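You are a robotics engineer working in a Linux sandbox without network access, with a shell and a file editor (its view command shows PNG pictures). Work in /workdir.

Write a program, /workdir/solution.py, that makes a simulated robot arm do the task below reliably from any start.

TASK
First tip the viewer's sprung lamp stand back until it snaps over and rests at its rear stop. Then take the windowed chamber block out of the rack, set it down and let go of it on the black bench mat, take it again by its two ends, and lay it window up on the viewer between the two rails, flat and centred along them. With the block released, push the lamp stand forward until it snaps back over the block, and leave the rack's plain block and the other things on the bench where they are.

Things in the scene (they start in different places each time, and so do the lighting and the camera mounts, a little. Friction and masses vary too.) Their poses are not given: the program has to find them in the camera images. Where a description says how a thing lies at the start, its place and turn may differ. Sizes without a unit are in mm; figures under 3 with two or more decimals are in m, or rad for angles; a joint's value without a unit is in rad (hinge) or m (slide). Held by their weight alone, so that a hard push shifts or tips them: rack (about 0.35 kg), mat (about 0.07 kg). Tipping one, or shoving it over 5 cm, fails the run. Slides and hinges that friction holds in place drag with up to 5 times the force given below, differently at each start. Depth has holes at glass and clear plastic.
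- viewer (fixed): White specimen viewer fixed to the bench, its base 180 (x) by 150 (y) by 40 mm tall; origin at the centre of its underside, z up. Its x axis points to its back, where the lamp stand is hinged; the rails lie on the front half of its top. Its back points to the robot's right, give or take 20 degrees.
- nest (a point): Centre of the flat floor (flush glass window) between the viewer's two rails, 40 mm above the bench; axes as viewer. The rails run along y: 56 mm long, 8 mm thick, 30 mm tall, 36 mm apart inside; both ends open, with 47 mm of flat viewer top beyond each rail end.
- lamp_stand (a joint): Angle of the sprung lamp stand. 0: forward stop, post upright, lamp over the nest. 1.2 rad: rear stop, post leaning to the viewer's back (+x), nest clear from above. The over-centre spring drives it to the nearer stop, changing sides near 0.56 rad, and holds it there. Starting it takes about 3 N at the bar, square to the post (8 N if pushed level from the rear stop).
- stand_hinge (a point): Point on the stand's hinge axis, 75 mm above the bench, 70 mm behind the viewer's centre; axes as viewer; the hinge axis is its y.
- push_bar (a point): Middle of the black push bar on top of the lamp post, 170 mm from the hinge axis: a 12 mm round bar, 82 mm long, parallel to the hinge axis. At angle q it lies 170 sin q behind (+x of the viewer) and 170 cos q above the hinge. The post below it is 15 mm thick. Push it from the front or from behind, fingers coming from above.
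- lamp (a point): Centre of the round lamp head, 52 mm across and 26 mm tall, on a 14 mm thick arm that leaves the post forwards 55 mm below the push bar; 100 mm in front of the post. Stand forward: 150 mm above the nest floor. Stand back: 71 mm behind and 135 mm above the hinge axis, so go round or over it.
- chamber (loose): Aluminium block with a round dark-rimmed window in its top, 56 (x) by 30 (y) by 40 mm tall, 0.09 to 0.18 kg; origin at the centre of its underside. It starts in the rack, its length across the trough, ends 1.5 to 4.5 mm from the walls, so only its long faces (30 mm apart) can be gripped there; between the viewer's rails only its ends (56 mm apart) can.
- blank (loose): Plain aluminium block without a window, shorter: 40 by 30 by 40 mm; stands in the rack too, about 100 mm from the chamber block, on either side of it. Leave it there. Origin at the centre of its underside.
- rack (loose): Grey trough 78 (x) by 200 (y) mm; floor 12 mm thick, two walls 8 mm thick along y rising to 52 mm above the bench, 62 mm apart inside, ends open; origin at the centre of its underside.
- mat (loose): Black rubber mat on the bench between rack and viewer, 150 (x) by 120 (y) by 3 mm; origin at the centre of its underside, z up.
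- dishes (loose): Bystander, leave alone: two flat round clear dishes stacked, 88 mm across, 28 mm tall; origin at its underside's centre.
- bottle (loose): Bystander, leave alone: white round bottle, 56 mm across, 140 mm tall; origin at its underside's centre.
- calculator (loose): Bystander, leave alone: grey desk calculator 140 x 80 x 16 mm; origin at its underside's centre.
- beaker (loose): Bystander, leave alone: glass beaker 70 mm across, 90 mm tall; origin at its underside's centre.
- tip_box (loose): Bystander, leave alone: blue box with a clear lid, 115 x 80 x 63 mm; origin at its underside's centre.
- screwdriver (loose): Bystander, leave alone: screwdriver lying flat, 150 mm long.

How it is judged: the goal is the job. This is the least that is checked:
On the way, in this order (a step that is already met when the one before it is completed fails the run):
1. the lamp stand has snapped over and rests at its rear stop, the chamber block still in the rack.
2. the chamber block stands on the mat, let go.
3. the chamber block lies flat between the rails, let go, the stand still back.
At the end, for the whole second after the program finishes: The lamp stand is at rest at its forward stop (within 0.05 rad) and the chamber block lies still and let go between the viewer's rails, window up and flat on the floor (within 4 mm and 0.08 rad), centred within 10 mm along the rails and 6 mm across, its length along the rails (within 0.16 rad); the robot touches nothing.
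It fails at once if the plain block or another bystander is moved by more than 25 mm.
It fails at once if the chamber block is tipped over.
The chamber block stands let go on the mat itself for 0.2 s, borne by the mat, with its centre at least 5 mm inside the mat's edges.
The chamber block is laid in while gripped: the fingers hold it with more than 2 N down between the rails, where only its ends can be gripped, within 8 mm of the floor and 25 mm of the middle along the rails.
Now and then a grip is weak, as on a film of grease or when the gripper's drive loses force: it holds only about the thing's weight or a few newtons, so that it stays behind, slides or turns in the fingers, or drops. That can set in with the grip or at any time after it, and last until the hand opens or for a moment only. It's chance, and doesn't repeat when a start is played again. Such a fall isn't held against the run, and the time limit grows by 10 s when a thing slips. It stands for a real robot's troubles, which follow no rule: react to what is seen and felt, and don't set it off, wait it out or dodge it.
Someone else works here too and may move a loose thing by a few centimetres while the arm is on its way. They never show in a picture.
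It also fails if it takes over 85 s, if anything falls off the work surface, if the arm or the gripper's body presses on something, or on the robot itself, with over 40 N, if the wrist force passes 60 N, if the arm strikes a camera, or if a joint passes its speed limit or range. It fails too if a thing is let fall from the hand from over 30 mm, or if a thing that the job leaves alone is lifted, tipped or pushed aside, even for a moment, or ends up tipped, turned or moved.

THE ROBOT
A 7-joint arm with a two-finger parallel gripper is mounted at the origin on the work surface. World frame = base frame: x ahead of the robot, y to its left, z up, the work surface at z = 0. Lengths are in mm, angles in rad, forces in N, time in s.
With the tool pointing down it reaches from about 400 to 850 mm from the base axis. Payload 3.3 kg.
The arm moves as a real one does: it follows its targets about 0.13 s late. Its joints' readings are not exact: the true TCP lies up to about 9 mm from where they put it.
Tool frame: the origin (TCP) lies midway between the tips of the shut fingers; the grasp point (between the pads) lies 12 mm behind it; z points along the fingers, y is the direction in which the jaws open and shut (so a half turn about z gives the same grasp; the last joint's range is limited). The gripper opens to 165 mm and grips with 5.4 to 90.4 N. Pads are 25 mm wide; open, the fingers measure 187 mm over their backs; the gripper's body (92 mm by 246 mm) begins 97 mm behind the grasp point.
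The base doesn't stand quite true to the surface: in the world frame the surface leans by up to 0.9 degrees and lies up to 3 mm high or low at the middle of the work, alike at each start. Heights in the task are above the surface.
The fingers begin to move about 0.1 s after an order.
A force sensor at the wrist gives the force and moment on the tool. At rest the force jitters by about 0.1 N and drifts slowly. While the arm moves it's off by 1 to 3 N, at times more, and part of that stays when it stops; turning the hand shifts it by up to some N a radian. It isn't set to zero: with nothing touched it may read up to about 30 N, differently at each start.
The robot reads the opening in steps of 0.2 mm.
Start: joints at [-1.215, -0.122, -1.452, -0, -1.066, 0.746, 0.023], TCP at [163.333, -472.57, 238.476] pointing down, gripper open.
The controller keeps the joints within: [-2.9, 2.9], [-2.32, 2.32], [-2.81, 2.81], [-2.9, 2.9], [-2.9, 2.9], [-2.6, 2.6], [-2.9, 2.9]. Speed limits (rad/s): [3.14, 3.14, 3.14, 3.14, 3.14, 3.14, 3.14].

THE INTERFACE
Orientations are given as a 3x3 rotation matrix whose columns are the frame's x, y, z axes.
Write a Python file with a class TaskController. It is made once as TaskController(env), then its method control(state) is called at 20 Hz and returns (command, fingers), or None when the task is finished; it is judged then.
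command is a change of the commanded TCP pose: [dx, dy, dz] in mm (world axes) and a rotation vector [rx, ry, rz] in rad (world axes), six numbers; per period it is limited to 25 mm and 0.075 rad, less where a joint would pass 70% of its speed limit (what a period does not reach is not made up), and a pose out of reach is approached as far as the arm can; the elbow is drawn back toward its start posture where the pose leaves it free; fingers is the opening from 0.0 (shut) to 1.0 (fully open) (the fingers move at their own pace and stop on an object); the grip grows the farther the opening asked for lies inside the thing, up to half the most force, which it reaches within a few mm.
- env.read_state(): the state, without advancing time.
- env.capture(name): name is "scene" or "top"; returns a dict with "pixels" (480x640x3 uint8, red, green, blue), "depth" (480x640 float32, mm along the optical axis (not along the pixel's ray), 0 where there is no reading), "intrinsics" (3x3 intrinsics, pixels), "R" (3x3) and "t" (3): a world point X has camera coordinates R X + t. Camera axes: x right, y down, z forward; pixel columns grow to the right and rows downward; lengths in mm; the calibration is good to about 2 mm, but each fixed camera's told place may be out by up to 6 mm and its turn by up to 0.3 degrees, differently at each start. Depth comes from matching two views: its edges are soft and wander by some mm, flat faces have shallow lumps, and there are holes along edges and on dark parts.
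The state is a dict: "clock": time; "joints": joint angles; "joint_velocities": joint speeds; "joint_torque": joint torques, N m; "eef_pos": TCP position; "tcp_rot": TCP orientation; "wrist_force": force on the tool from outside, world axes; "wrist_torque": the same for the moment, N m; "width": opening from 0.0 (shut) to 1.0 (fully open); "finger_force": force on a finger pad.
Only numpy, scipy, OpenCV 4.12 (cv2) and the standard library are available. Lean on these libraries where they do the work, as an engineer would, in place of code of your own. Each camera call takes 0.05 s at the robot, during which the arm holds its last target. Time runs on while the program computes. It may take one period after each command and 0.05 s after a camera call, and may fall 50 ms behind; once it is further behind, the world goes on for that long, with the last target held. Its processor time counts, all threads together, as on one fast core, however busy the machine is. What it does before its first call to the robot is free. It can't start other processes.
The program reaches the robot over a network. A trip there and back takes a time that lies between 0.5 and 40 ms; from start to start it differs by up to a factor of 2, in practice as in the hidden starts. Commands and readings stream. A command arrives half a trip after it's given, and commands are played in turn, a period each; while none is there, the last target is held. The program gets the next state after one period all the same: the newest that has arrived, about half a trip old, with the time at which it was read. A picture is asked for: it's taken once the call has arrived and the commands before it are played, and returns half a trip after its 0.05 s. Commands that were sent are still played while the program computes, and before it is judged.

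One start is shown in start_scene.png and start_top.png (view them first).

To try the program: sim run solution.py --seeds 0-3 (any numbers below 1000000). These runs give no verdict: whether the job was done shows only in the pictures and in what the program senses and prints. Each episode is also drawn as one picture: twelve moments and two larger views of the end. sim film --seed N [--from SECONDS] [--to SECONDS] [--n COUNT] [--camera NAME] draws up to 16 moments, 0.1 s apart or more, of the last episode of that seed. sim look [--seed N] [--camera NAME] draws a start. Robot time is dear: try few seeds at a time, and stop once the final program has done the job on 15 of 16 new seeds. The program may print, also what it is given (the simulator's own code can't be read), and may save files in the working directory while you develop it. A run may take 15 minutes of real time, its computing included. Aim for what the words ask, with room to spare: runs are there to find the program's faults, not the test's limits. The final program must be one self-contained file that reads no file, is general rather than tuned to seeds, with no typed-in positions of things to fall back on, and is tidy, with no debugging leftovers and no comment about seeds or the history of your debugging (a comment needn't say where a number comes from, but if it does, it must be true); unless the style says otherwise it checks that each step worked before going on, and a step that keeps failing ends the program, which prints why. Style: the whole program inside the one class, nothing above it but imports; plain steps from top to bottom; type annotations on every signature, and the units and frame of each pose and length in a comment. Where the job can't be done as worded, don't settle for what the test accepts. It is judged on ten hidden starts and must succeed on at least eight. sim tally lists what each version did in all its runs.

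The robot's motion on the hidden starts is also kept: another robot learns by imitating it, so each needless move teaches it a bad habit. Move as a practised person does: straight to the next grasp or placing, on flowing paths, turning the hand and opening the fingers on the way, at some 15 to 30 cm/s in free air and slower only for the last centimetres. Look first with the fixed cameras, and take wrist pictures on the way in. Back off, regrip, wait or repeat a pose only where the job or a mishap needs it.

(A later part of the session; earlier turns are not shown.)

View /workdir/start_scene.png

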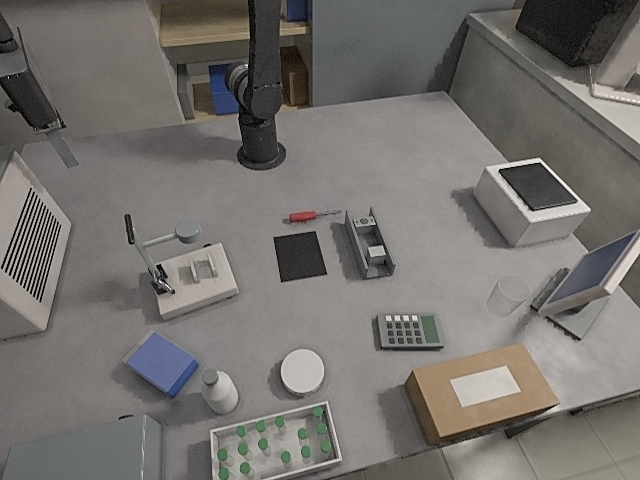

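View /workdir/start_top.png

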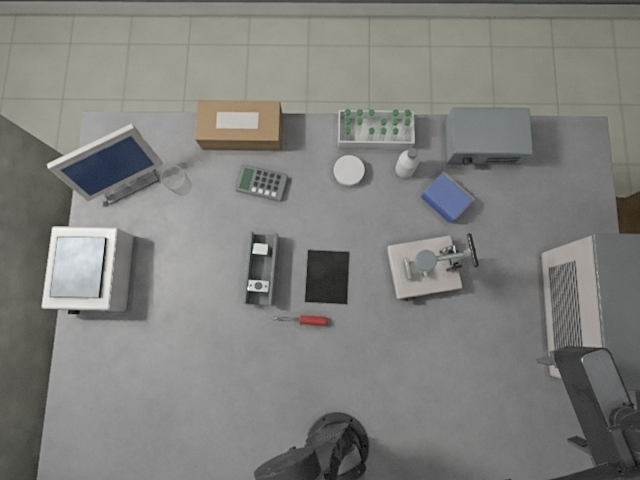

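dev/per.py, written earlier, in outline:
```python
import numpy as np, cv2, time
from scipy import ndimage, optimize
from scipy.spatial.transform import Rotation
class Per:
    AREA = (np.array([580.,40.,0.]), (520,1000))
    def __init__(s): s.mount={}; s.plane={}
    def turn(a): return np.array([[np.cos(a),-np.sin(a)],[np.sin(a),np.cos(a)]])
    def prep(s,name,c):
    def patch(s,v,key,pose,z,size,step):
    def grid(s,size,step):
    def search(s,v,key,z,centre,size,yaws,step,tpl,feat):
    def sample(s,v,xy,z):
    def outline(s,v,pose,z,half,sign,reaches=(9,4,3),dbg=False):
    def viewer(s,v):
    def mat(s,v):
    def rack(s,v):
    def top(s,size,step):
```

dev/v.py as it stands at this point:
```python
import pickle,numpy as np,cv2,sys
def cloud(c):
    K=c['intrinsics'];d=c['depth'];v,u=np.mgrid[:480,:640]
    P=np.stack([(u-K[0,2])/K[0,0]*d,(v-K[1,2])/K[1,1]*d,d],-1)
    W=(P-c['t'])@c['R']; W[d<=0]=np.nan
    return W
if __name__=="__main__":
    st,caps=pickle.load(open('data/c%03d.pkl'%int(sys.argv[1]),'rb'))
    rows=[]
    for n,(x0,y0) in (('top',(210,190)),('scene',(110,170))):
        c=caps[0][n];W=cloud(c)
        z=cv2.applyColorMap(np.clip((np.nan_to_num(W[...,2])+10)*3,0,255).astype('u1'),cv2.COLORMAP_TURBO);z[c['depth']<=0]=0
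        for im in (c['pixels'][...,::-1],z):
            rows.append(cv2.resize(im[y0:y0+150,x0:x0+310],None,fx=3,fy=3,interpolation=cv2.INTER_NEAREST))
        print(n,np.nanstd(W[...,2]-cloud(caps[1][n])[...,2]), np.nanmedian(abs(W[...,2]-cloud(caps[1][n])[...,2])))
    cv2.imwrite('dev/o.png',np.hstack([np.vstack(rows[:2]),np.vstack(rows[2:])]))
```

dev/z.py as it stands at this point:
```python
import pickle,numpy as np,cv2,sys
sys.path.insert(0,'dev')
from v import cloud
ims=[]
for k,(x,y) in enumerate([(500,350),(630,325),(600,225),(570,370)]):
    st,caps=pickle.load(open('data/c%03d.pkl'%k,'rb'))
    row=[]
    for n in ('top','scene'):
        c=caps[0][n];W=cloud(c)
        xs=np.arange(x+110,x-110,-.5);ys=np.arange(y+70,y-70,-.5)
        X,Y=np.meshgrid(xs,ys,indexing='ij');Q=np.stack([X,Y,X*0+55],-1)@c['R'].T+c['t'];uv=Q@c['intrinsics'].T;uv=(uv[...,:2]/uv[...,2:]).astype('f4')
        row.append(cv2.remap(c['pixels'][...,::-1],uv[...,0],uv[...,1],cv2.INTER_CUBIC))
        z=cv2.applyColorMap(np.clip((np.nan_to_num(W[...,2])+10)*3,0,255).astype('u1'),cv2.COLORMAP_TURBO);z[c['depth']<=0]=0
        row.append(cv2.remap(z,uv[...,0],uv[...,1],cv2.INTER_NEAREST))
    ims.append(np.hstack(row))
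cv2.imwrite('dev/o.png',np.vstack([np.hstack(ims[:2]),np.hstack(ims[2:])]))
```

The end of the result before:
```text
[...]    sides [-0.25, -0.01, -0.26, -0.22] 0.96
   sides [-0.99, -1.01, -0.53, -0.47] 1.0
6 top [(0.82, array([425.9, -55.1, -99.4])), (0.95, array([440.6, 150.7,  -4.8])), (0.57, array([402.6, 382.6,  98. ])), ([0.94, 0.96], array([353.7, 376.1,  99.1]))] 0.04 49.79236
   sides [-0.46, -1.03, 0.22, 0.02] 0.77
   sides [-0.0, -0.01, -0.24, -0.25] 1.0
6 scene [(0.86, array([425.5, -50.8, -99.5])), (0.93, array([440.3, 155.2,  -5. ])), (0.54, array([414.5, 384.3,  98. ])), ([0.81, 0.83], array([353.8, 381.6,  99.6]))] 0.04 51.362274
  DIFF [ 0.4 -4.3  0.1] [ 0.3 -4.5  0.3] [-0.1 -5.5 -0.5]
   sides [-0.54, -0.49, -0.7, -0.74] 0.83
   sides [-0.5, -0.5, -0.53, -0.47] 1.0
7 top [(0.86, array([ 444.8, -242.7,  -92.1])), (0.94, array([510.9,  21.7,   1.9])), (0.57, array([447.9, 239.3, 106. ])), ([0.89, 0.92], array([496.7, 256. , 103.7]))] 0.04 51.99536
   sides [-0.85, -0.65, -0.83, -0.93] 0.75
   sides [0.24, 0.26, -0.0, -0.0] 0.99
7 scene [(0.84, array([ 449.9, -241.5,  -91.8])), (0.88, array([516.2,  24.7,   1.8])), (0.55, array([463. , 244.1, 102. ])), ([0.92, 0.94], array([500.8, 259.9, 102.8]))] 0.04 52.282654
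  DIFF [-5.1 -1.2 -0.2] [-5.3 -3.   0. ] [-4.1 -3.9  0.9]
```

```bash
cd /workdir; cat > dev/exp_body.py <<'E'
import pickle
class TaskController(Per):
    def __init__(s,env):
        Per.__init__(s); s.env=env; s.log=[]; s.caps=[]; s.g=s.script(); s.open=1.0
    def rot(s,yaw):
        return np.array([[-np.sin(yaw),np.cos(yaw),0],[np.cos(yaw),np.sin(yaw),0],[0,0,-1]])
    def control(s,st):
        s.st=st
        r=next(s.g,None)
        s.log.append((st,s.p.copy(),s.yaw))
        if r is None: pickle.dump((s.log,s.caps),open('data/exp.pkl','wb'))
        return r
    def go(s,p,yaw,op,hold=10):
        p=np.array(p,float);s.open=op/165
        n=int(max(np.linalg.norm(p-s.p)/10,abs(yaw-s.yaw)/0.04,6))+1;p0,y0=s.p.copy(),s.yaw
        for i in range(1,n+1+hold):
            f=(1-np.cos(np.pi*min(i/n,1)))/2
            q=p0+(p-p0)*f;s.yaw=y0+(yaw-y0)*f;R=s.rot(s.yaw)
            c=np.r_[q-s.p,Rotation.from_matrix(R@s.R.T).as_rotvec()];s.p=q;s.R=R
            yield c,s.open
        print(np.round(s.st['clock'],2),p.round(),(s.st['eef_pos']-p).round(1),np.degrees(Rotation.from_matrix(s.st['tcp_rot']@s.R.T).as_rotvec()).round(2),s.st['joints'].round(2),s.st['wrist_force'].round(1),s.st['wrist_torque'].round(3))
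        s.caps.append((s.st,{n:s.env.capture(n) for n in ('top','scene')}))
    def script(s):
        s.p=s.st['eef_pos'].copy();s.R=s.st['tcp_rot'];s.yaw=np.arctan2(s.R[1,1],s.R[0,1])
        yield from s.go([400,-250,380],-.29,60)
        yield from s.go([480,-100,330],-.29,60)
        yield from s.go([518,345,160],.08,60)
        yield from s.go([518,345,85],.08,60)
        yield from s.go([457,95,120],1.4,60)
        yield from s.go([457,95,40],1.4,30)
        yield from s.go([457,95,75],1.4,90)
        yield from s.go([457,95,75],-.2,90)
        yield from s.go([457,95,30],-.2,56)
E
(sed '/^if __name__/,$d' dev/per.py; cat dev/exp_body.py) > dev/exp.py; sim run dev/exp.py --seeds 0-0
python3 - <<'E'
import pickle,numpy as np,cv2
log,caps=pickle.load(open('data/exp.pkl','rb'))
for n in ('scene','top'):
    ims=[]
    for st,cs in caps:
        c=cs[n];u=c['intrinsics']@(c['R']@st['eef_pos']+c['t']);u=(u[:2]/u[2])
        im=cv2.warpAffine(c['pixels'][...,::-1],np.array([[3.5,0,280-3.5*u[0]],[0,3.5,380-3.5*u[1]]]),(560,560),flags=cv2.INTER_CUBIC)
        cv2.circle(im,(280,380),3,(0,0,255),-1);ims.append(im)
    cv2.imwrite('dev/%s.png'%n,np.vstack([np.hstack(ims[i:i+3]) for i in (0,3,6)]))
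E
```

View /workdir/dev/scene.png

View /workdir/dev/top.png

```text
seed 0: ran (17.06 s)
  peaks (forces smoothed over 0.04 s; joint_speed as a share of its limit): {'wrist_N': 2.89, 'joint_speed': 0.51}
  printed:
    2.3 [ 400. -250.  380.] [-0.8 -2.5  2.4] [-0.42  0.24 -0.2 ] [-0.53 -0.12 -1.17 -0.01 -1.12  0.97  1.33] [  4.6   7.5 -13.3] [ 0.192 -0.265 -0.082]
    3.81 [ 480. -100.  330.] [-1.2 -2.5  2.8] [-0.4   0.27 -0.19] [-0.18 -0.11 -1.26 -0.01 -1.1   0.9   1.68] [  4.8   7.1 -13.3] [ 0.181 -0.258 -0.07 ]
    6.82 [518. 345. 160.] [-1.9 -4.   2.8] [-0.62  0.24 -0.22] [ 0.61  0.18 -1.3  -0.01 -0.92  0.75  2.1 ] [  3.9   7.3 -12.8] [ 0.187 -0.219 -0.078]
    7.82 [518. 345.  85.] [-0.3 -2.7  2.8] [-0.46  0.02 -0.21] [ 0.61  0.21 -1.42 -0.01 -0.88  0.64  2.1 ] [  4.7   7.9 -13. ] [ 0.219 -0.279 -0.08 ]
    10.07 [457.  95. 120.] [-0.6 -3.1  2.5] [-0.16 -0.46 -0.23] [ 0.23 -0.21 -1.74 -0.   -1.04  0.55  0.4 ] [  2.2   7.  -12.8] [ 0.322 -0.085 -0.009]
    11.13 [457.  95.  40.] [-0.4 -2.5  3.1] [-0.14 -0.52 -0.18] [ 0.23 -0.16 -1.86 -0.   -0.98  0.45  0.4 ] [  2.2   6.9 -13.1] [ 0.327 -0.084 -0.009]
    12.09 [457.  95.  75.] [-1.1 -2.6  2.3] [-0.17 -0.41 -0.18] [ 0.23 -0.19 -1.82 -0.   -1.01  0.5   0.4 ] [  2.7   7.2 -13.1] [ 0.325 -0.103  0.001]
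    14.69 [457.  95.  75.] [-0.7 -3.3  2.6] [-0.46  0.18 -0.29] [ 0.23 -0.18 -1.81 -0.01 -1.    0.51  2.01] [  4.8   7.2 -13.1] [ 0.18  -0.275 -0.089]
    15.65 [457.  95.  30.] [-0.8 -2.4  2.6] [-0.44  0.2  -0.16] [ 0.23 -0.14 -1.87 -0.01 -0.97  0.46  2.01] [  4.9   7.1 -13. ] [ 0.179 -0.258 -0.08 ]
seed 0 drawn, picture: /workdir/pics/film_9_0.png
1 run
```

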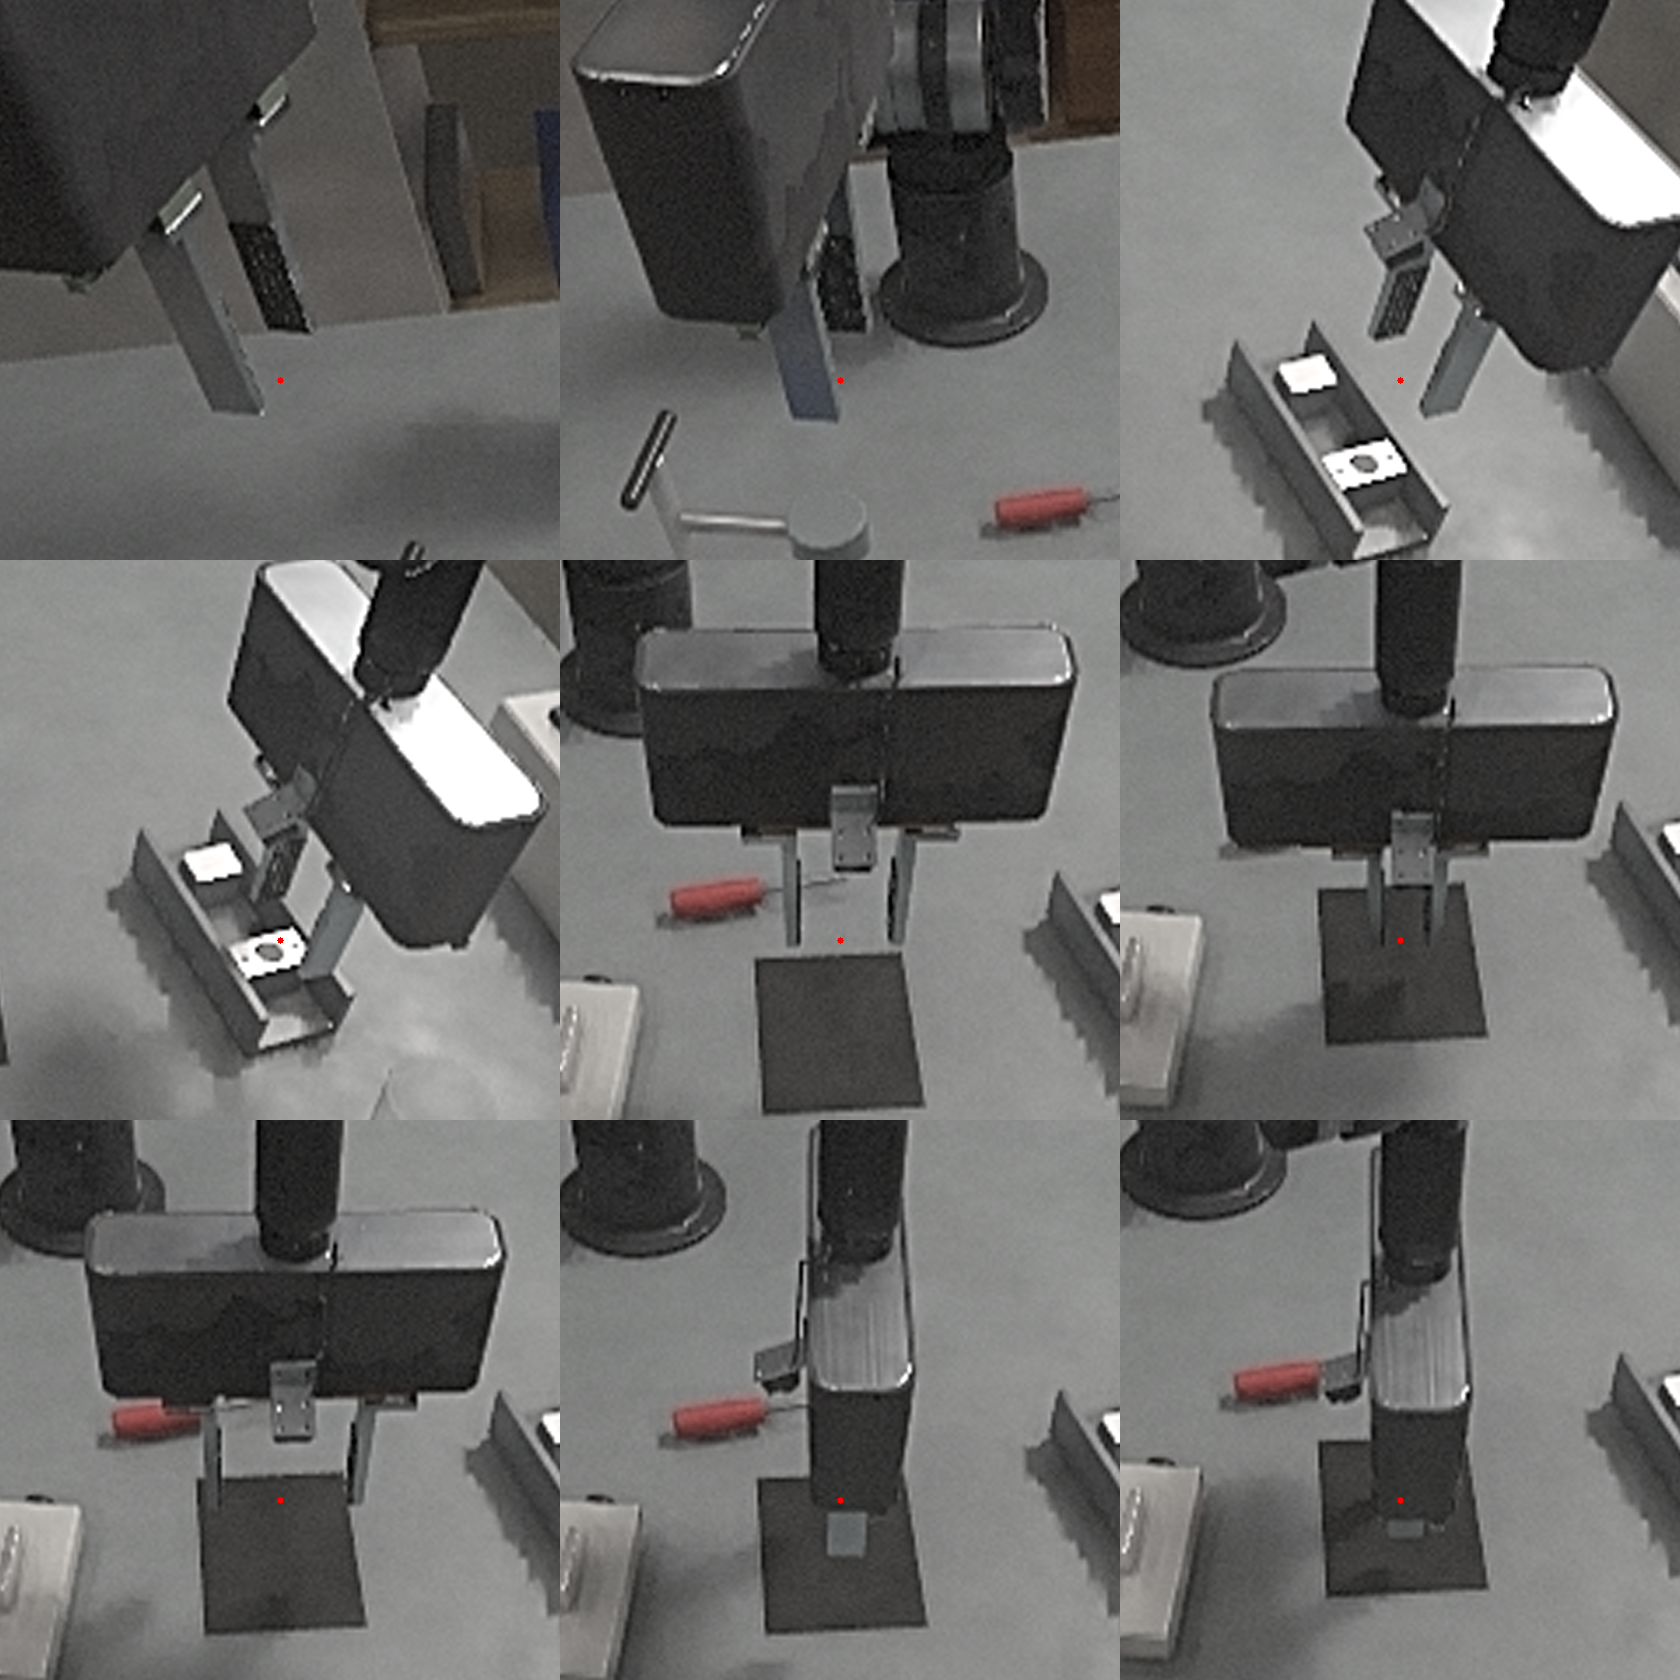

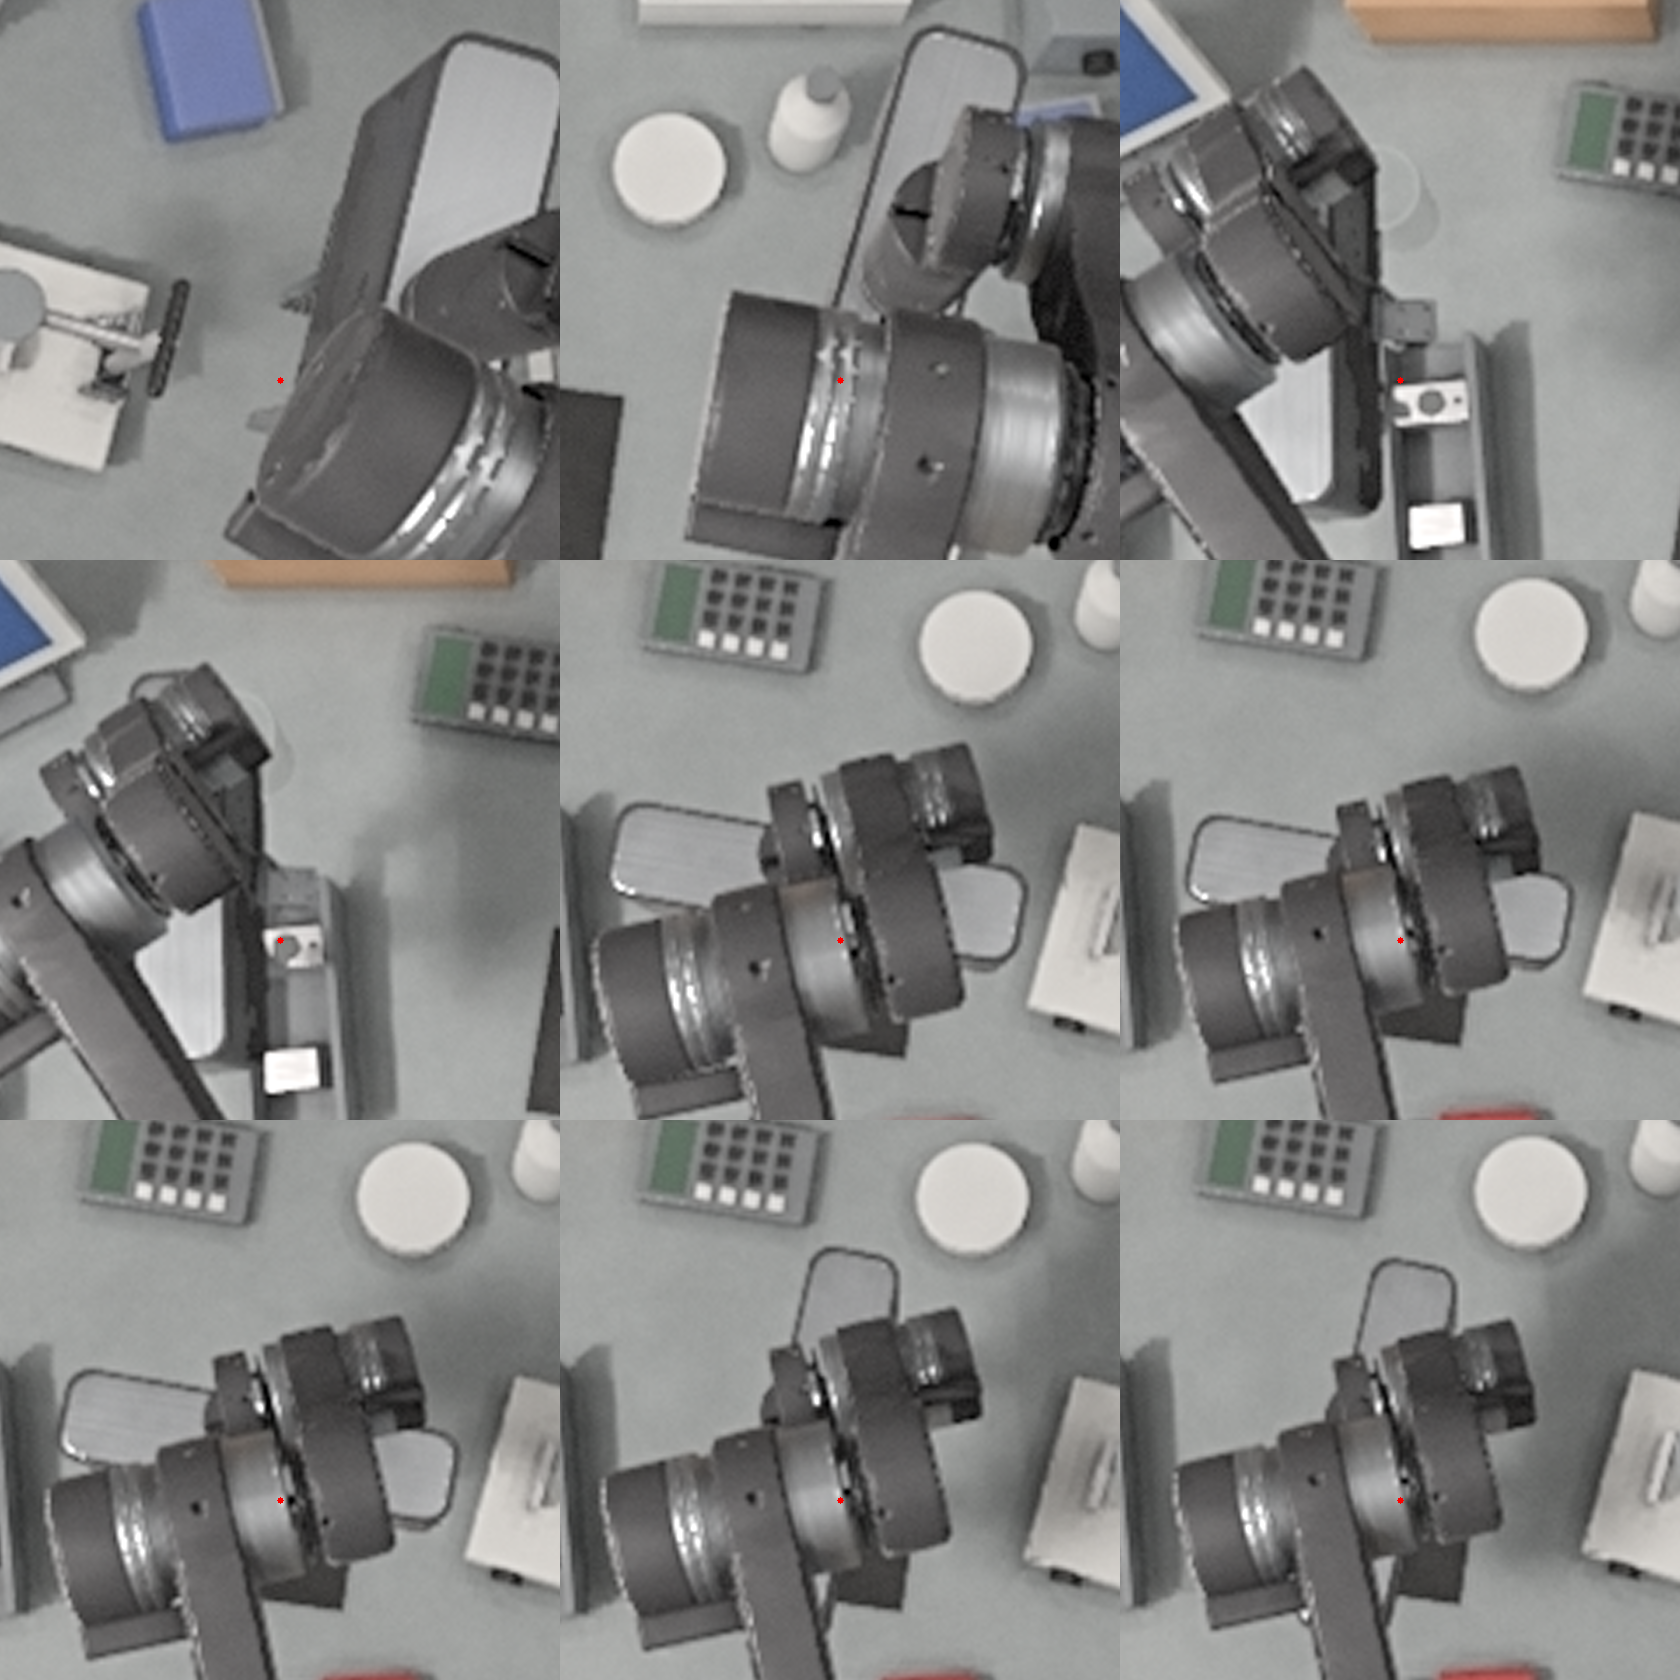

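```bash
cd /workdir; cat > dev/z.py <<'E'
import pickle,numpy as np,cv2,sys
sys.path.insert(0,'dev')
from per import *
ims=[]
for k in (0,1,4,6,7,3):
    st,caps=pickle.load(open('data/c%03d.pkl'%k,'rb'));s=Per()
    for n in ('top','scene'):
        v=s.prep(n,caps[0][n]);p=s.viewer(v)[1]
        im=cv2.cvtColor(s.patch(v,'grey',p,40,(230,200),.45).astype('u1'),cv2.COLOR_GRAY2BGR)
        h,w=im.shape[:2]
        for x in (-90,90,-48,-12):
            for y in ((-75,75) if abs(x)==90 else (-28,28)): cv2.drawMarker(im,(int(w//2+y/.45),int(h//2+x/.45)),(0,0,255),cv2.MARKER_CROSS,14)
        ims.append(im)
cv2.imwrite('dev/o.png',np.vstack([np.hstack(ims[i:i+4]) for i in (0,4,8)]))
log,caps=pickle.load(open('data/exp.pkl','rb'))
np.set_printoptions(precision=2,suppress=True,linewidth=200)
for st,p,y in log[:6]+log[50:85]: print(round(st['clock'],2),p,st['eef_pos'],st['wrist_force'],st['wrist_torque'],round(st['width']*165,1))
print([round(l[0]['width']*165,1) for l in log[:25]])
E
python3 dev/z.py | grep -v sides
```

View /workdir/dev/o.png

```text
0.0 [ 164.55 -469.32  236.18] [ 164.1  -469.74  235.9 ] [  4.02   7.67 -12.84] [ 0.27 -0.26 -0.07] 164.9
0.05 [ 165.89 -468.07  237.  ] [ 164.1  -469.73  235.89] [  4.1    7.56 -12.87] [ 0.27 -0.26 -0.07] 164.9
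0.1 [ 168.12 -466.    238.36] [ 164.2  -470.03  236.02] [  4.09   7.24 -13.39] [ 0.24 -0.27 -0.07] 164.9
0.15 [ 171.21 -463.12  240.25] [ 164.15 -470.14  236.72] [  3.91   7.51 -13.23] [ 0.24 -0.26 -0.06] 159.3
0.2 [ 175.15 -459.45  242.65] [ 164.25 -470.05  237.88] [  3.44   7.65 -13.43] [ 0.25 -0.23 -0.06] 148.6
0.25 [ 179.9  -455.02  245.55] [ 165.52 -469.13  239.47] [  3.44   7.2  -13.34] [ 0.25 -0.21 -0.07] 136.3
2.61 [ 414.29 -223.21  371.07] [ 399.93 -251.89  382.  ] [  2.48   2.78 -12.42] [-0.23 -0.03 -0.09] 60.1
2.66 [ 420.  -212.5  367.5] [ 403.   -247.04  380.4 ] [  3.7    4.94 -12.39] [-0.02 -0.15 -0.08] 60.1
2.71 [ 426.32 -200.65  363.55] [ 407.48 -239.34  377.96] [  4.8    7.21 -13.25] [ 0.16 -0.26 -0.08] 60.1
2.76 [ 433.05 -188.02  359.34] [ 412.05 -231.02  375.08] [  4.95   6.68 -13.33] [ 0.09 -0.23 -0.08] 60.1
2.81 [ 440. -175.  355.] [ 417.36 -221.12  371.78] [  4.63   6.1  -12.98] [ 0.11 -0.23 -0.08] 60.1
2.86 [ 446.95 -161.98  350.66] [ 423.25 -210.01  368.07] [  4.41   6.22 -12.56] [ 0.14 -0.23 -0.08] 60.1
2.91 [ 453.68 -149.35  346.45] [ 429.74 -197.99  364.07] [  5.06   6.2  -13.03] [ 0.15 -0.26 -0.07] 60.1
2.96 [ 460.  -137.5  342.5] [ 436.56 -185.36  359.89] [  4.76   6.89 -12.8 ] [ 0.17 -0.28 -0.07] 60.1
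3.01 [ 465.71 -126.79  338.93] [ 443.38 -172.5   356.02] [  4.02   6.02 -13.1 ] [ 0.17 -0.28 -0.08] 60.1
3.06 [ 470.64 -117.55  335.85] [ 450.   -159.55  352.42] [  5.09   7.15 -12.16] [ 0.19 -0.26 -0.09] 60.1
3.11 [ 474.64 -110.05  333.35] [ 456.67 -146.53  348.73] [  5.73   7.76 -13.2 ] [ 0.17 -0.28 -0.07] 60.1
3.16 [ 477.59 -104.52  331.51] [ 462.66 -134.86  345.16] [  5.07   7.74 -13.64] [ 0.23 -0.3  -0.07] 60.1
3.21 [ 479.39 -101.14  330.38] [ 467.67 -125.13  341.96] [  5.24   7.86 -13.34] [ 0.3  -0.31 -0.07] 60.1
3.26 [ 480. -100.  330.] [ 471.92 -116.96  339.24] [  5.82   8.54 -13.26] [ 0.3  -0.31 -0.07] 60.1
3.31 [ 480. -100.  330.] [ 475.37 -110.62  337.08] [  5.91   8.11 -13.57] [ 0.31 -0.31 -0.06] 60.1
3.36 [ 480. -100.  330.] [ 478.02 -106.45  335.46] [  5.25   7.93 -13.55] [ 0.3  -0.3  -0.06] 60.1
3.41 [ 480. -100.  330.] [ 479.87 -104.26  334.42] [  4.9    7.93 -13.25] [ 0.26 -0.29 -0.07] 60.1
3.46 [ 480. -100.  330.] [ 480.31 -103.22  333.88] [  4.99   7.77 -12.94] [ 0.23 -0.27 -0.08] 60.1
3.51 [ 480. -100.  330.] [ 479.97 -102.77  333.58] [  5.09   7.57 -13.16] [ 0.2  -0.26 -0.08] 60.1
3.56 [ 480. -100.  330.] [ 479.12 -102.56  333.37] [  5.08   6.97 -13.11] [ 0.18 -0.28 -0.07] 60.1
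3.61 [ 480. -100.  330.] [ 478.82 -102.51  333.23] [  5.     7.19 -13.03] [ 0.18 -0.28 -0.08] 60.1
3.66 [ 480. -100.  330.] [ 479.1  -102.57  333.1 ] [  5.13   6.89 -13.22] [ 0.17 -0.29 -0.07] 60.1
3.71 [ 480. -100.  330.] [ 478.87 -102.52  333.  ] [  5.03   6.97 -13.2 ] [ 0.17 -0.28 -0.08] 60.1
3.76 [ 480. -100.  330.] [ 478.7  -102.48  332.9 ] [  5.09   7.13 -13.03] [ 0.17 -0.28 -0.08] 60.1
3.81 [480.04 -99.52 329.82] [ 478.77 -102.51  332.83] [  4.81   7.08 -13.32] [ 0.18 -0.26 -0.07] 60.1
3.97 [480.16 -98.1  329.27] [ 478.99 -102.68  332.66] [  4.84   7.11 -13.11] [ 0.18 -0.26 -0.08] 60.1
4.02 [480.37 -95.72 328.37] [ 479.03 -102.71  332.58] [  4.65   7.23 -12.84] [ 0.18 -0.26 -0.08] 60.1
4.07 [480.65 -92.42 327.1 ] [ 479.09 -102.65  332.25] [  4.81   7.19 -12.38] [ 0.19 -0.26 -0.07] 60.1
4.12 [481.01 -88.19 325.49] [ 479.14 -102.41  331.49] [  5.08   6.81 -12.57] [ 0.17 -0.27 -0.08] 60.1
4.17 [481.45 -83.06 323.53] [ 479.27 -101.55  330.26] [  4.42   4.14 -12.83] [-0.08 -0.23 -0.08] 60.1
4.22 [481.96 -77.05 321.23] [479.75 -98.31 328.83] [  5.32   6.18 -12.57] [ 0.14 -0.28 -0.08] 60.1
4.27 [482.55 -70.19 318.61] [480.24 -94.26 327.32] [  5.04   6.1  -12.75] [ 0.12 -0.27 -0.07] 60.1
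4.32 [483.2  -62.5  315.67] [480.82 -89.26 325.64] [  4.8    6.61 -12.82] [ 0.12 -0.25 -0.07] 60.1
4.37 [483.93 -54.02 312.44] [481.45 -83.38 323.67] [  4.38   6.62 -13.05] [ 0.13 -0.25 -0.08] 60.1
4.42 [484.72 -44.78 308.91] [482.12 -76.63 321.41] [  4.36   6.82 -12.61] [ 0.13 -0.26 -0.09] 60.1
[164.9, 164.9, 164.9, 159.3, 148.6, 136.3, 123.3, 110.3, 97.0, 83.8, 70.8, 63.7, 61.3, 60.3, 60.1, 60.1, 60.1, 60.1, 60.1, 60.1, 60.1, 60.1, 60.1, 60.1, 60.1]
```

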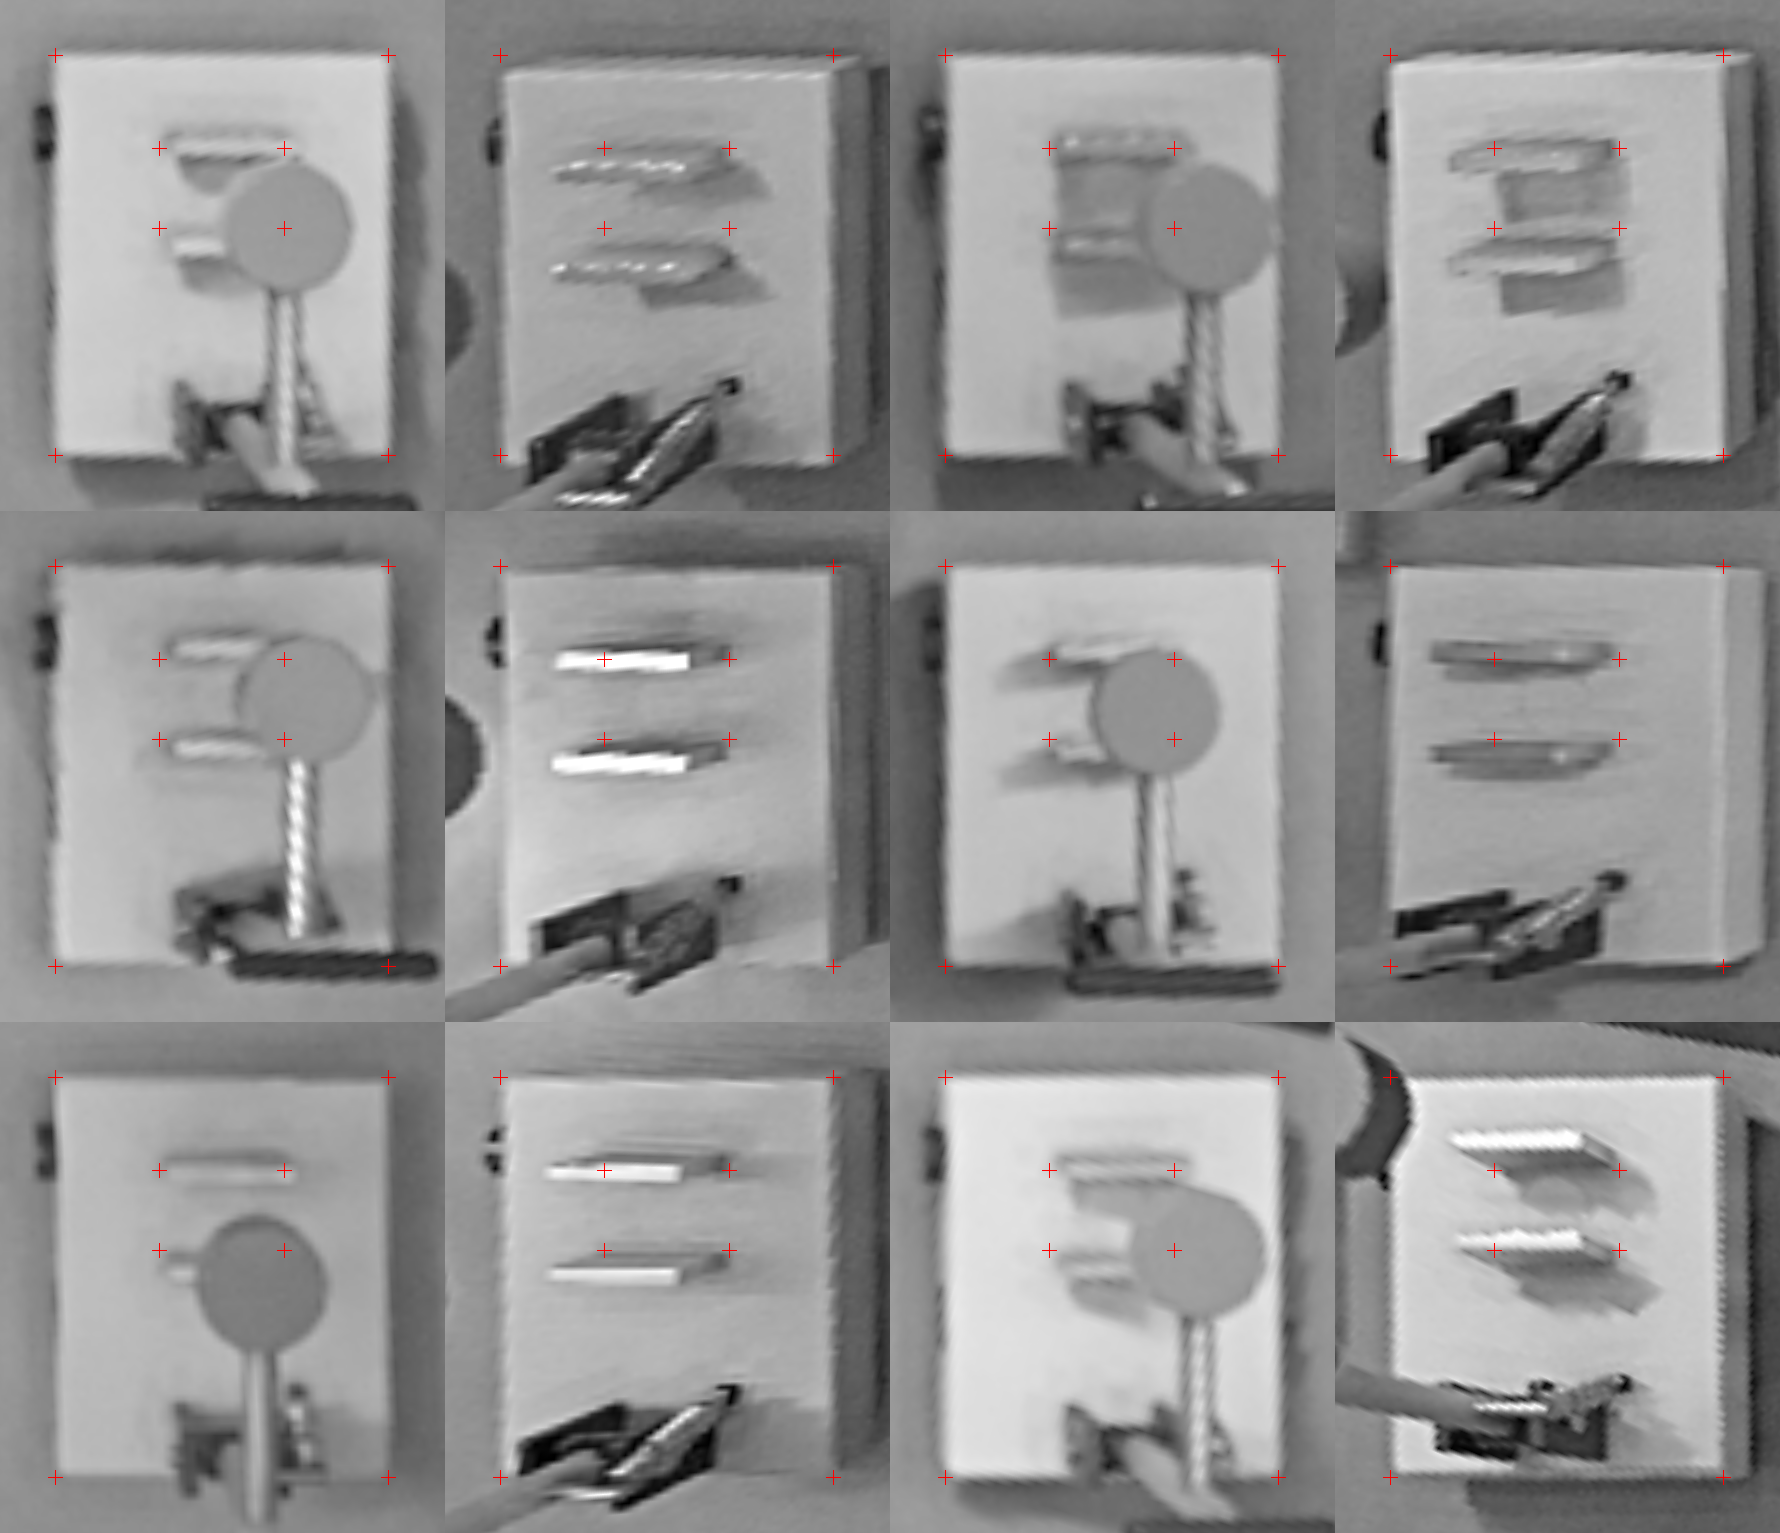

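```bash
cd /workdir; cat > dev/z.py <<'E'
import pickle,numpy as np,cv2,sys
sys.path.insert(0,'dev')
from v import cloud
np.set_printoptions(linewidth=220)
st,caps=pickle.load(open('data/c000.pkl','rb'))
P=np.vstack([cloud(caps[0][n]).reshape(-1,3) for n in ('top','scene')]);P=P[np.isfinite(P[:,0])]
print('     ',*['%4d'%y for y in range(750,-801,-50)])
for x in range(900,150,-50):
    print('%4d:'%x,*['%4d'%np.percentile(np.r_[0,P[(abs(P[:,0]-x)<25)&(abs(P[:,1]-y)<25),2]],97) for y in range(750,-801,-50)])
E
python3 dev/z.py
```

```text
       750  700  650  600  550  500  450  400  350  300  250  200  150  100   50    0  -50 -100 -150 -200 -250 -300 -350 -400 -450 -500 -550 -600 -650 -700 -750 -800
 900:    6   17   18   17   16   17   60   95   96   94   95   94   15   14   14   96   95   94   94   94   12   99  101  100   96   93   86    4    2    3    0    0
 850:   43   20   18   20   18   16   67   95   95   95   95   95   15   14   14   94   57   95   92   56   11   99  101  100  100  100   94   10    3    0    2    0
 800:   18   23   28  220  220  135   37   60   76   80   77   72   14   14   13   17   20   20   29   17   12   99  100  100  100   99   92   16    3    0    1    0
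 750:   34  207  221  221  177  110   17   16   17   16   29   31   31   27   14   40   40  148  149   13   26   49   55   22   31   23   22   10    8    2    1    0
 700:  210  204  188  117   24   16   17   16   17   16   25   29   30   23   29   43   41  109  129   12   13   44    0   10   11   10    9    9    9    1    2    0
 650:  101  104   27   17   18   17   15   12   15   16   15   15   14   14   15   41   39   13   17   12   12   42   26   11   11   10   10   10    9    1    2    0
 600:   24   27   18   17   17   17   14   16   15   16   15   15   14   15   13   14   13   13   12   13   12   12   10   11   11   10    9   11   11   21   36    7
 550:  129  133  131  124   17   16   16   61   60   62   14   15   16   14   15   15   12   51   50   31   11   11   12   10   11   10  115  206  263  266  123    0
 500:  136  138  137  129   16   17   16   61   67   64   16   13   16   18   17   13   19  207  212   61   55   19   11   10   10   10  250  271  272  272    0    0
 450:  136  136  137  127   16   15   14   54   62   61   15   12   16   16   17   14   50  211  212  244  254   14   11   11   10   10  252  271  271  270    0    0
 400:  136  137  136  128   17   17   16   45   63   62   14   13   15   16   16   13   50   53   60  245  198   11   12   11   11    8  263  271  273  265    0    0
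 350:  131  131  130  122   17   17   15   31   50   26   15   14   12   12   14   15   12   19   38   48   45   11   10   10   10   10  274  278  272    0    0    0
 300:    5    4   29   18   16   14   15   16   17   16   15   14   15   18   32   35   14   15    0   25   17   15   12  465  471   10  275  278  271    0    0    0
 250:   21   20   17   18   17   16   15   15   14   14   14   14   14   14   14   12   12   13   16   16   17   26   11  473  476  462  278  284  271    0    0    0
 200:   14   17   18   17   18   18   16   15   14   13   13   14   14   14   13   13   13   13   11   11   13  708  723  438  541  515  274  281  272    0    0    0
```

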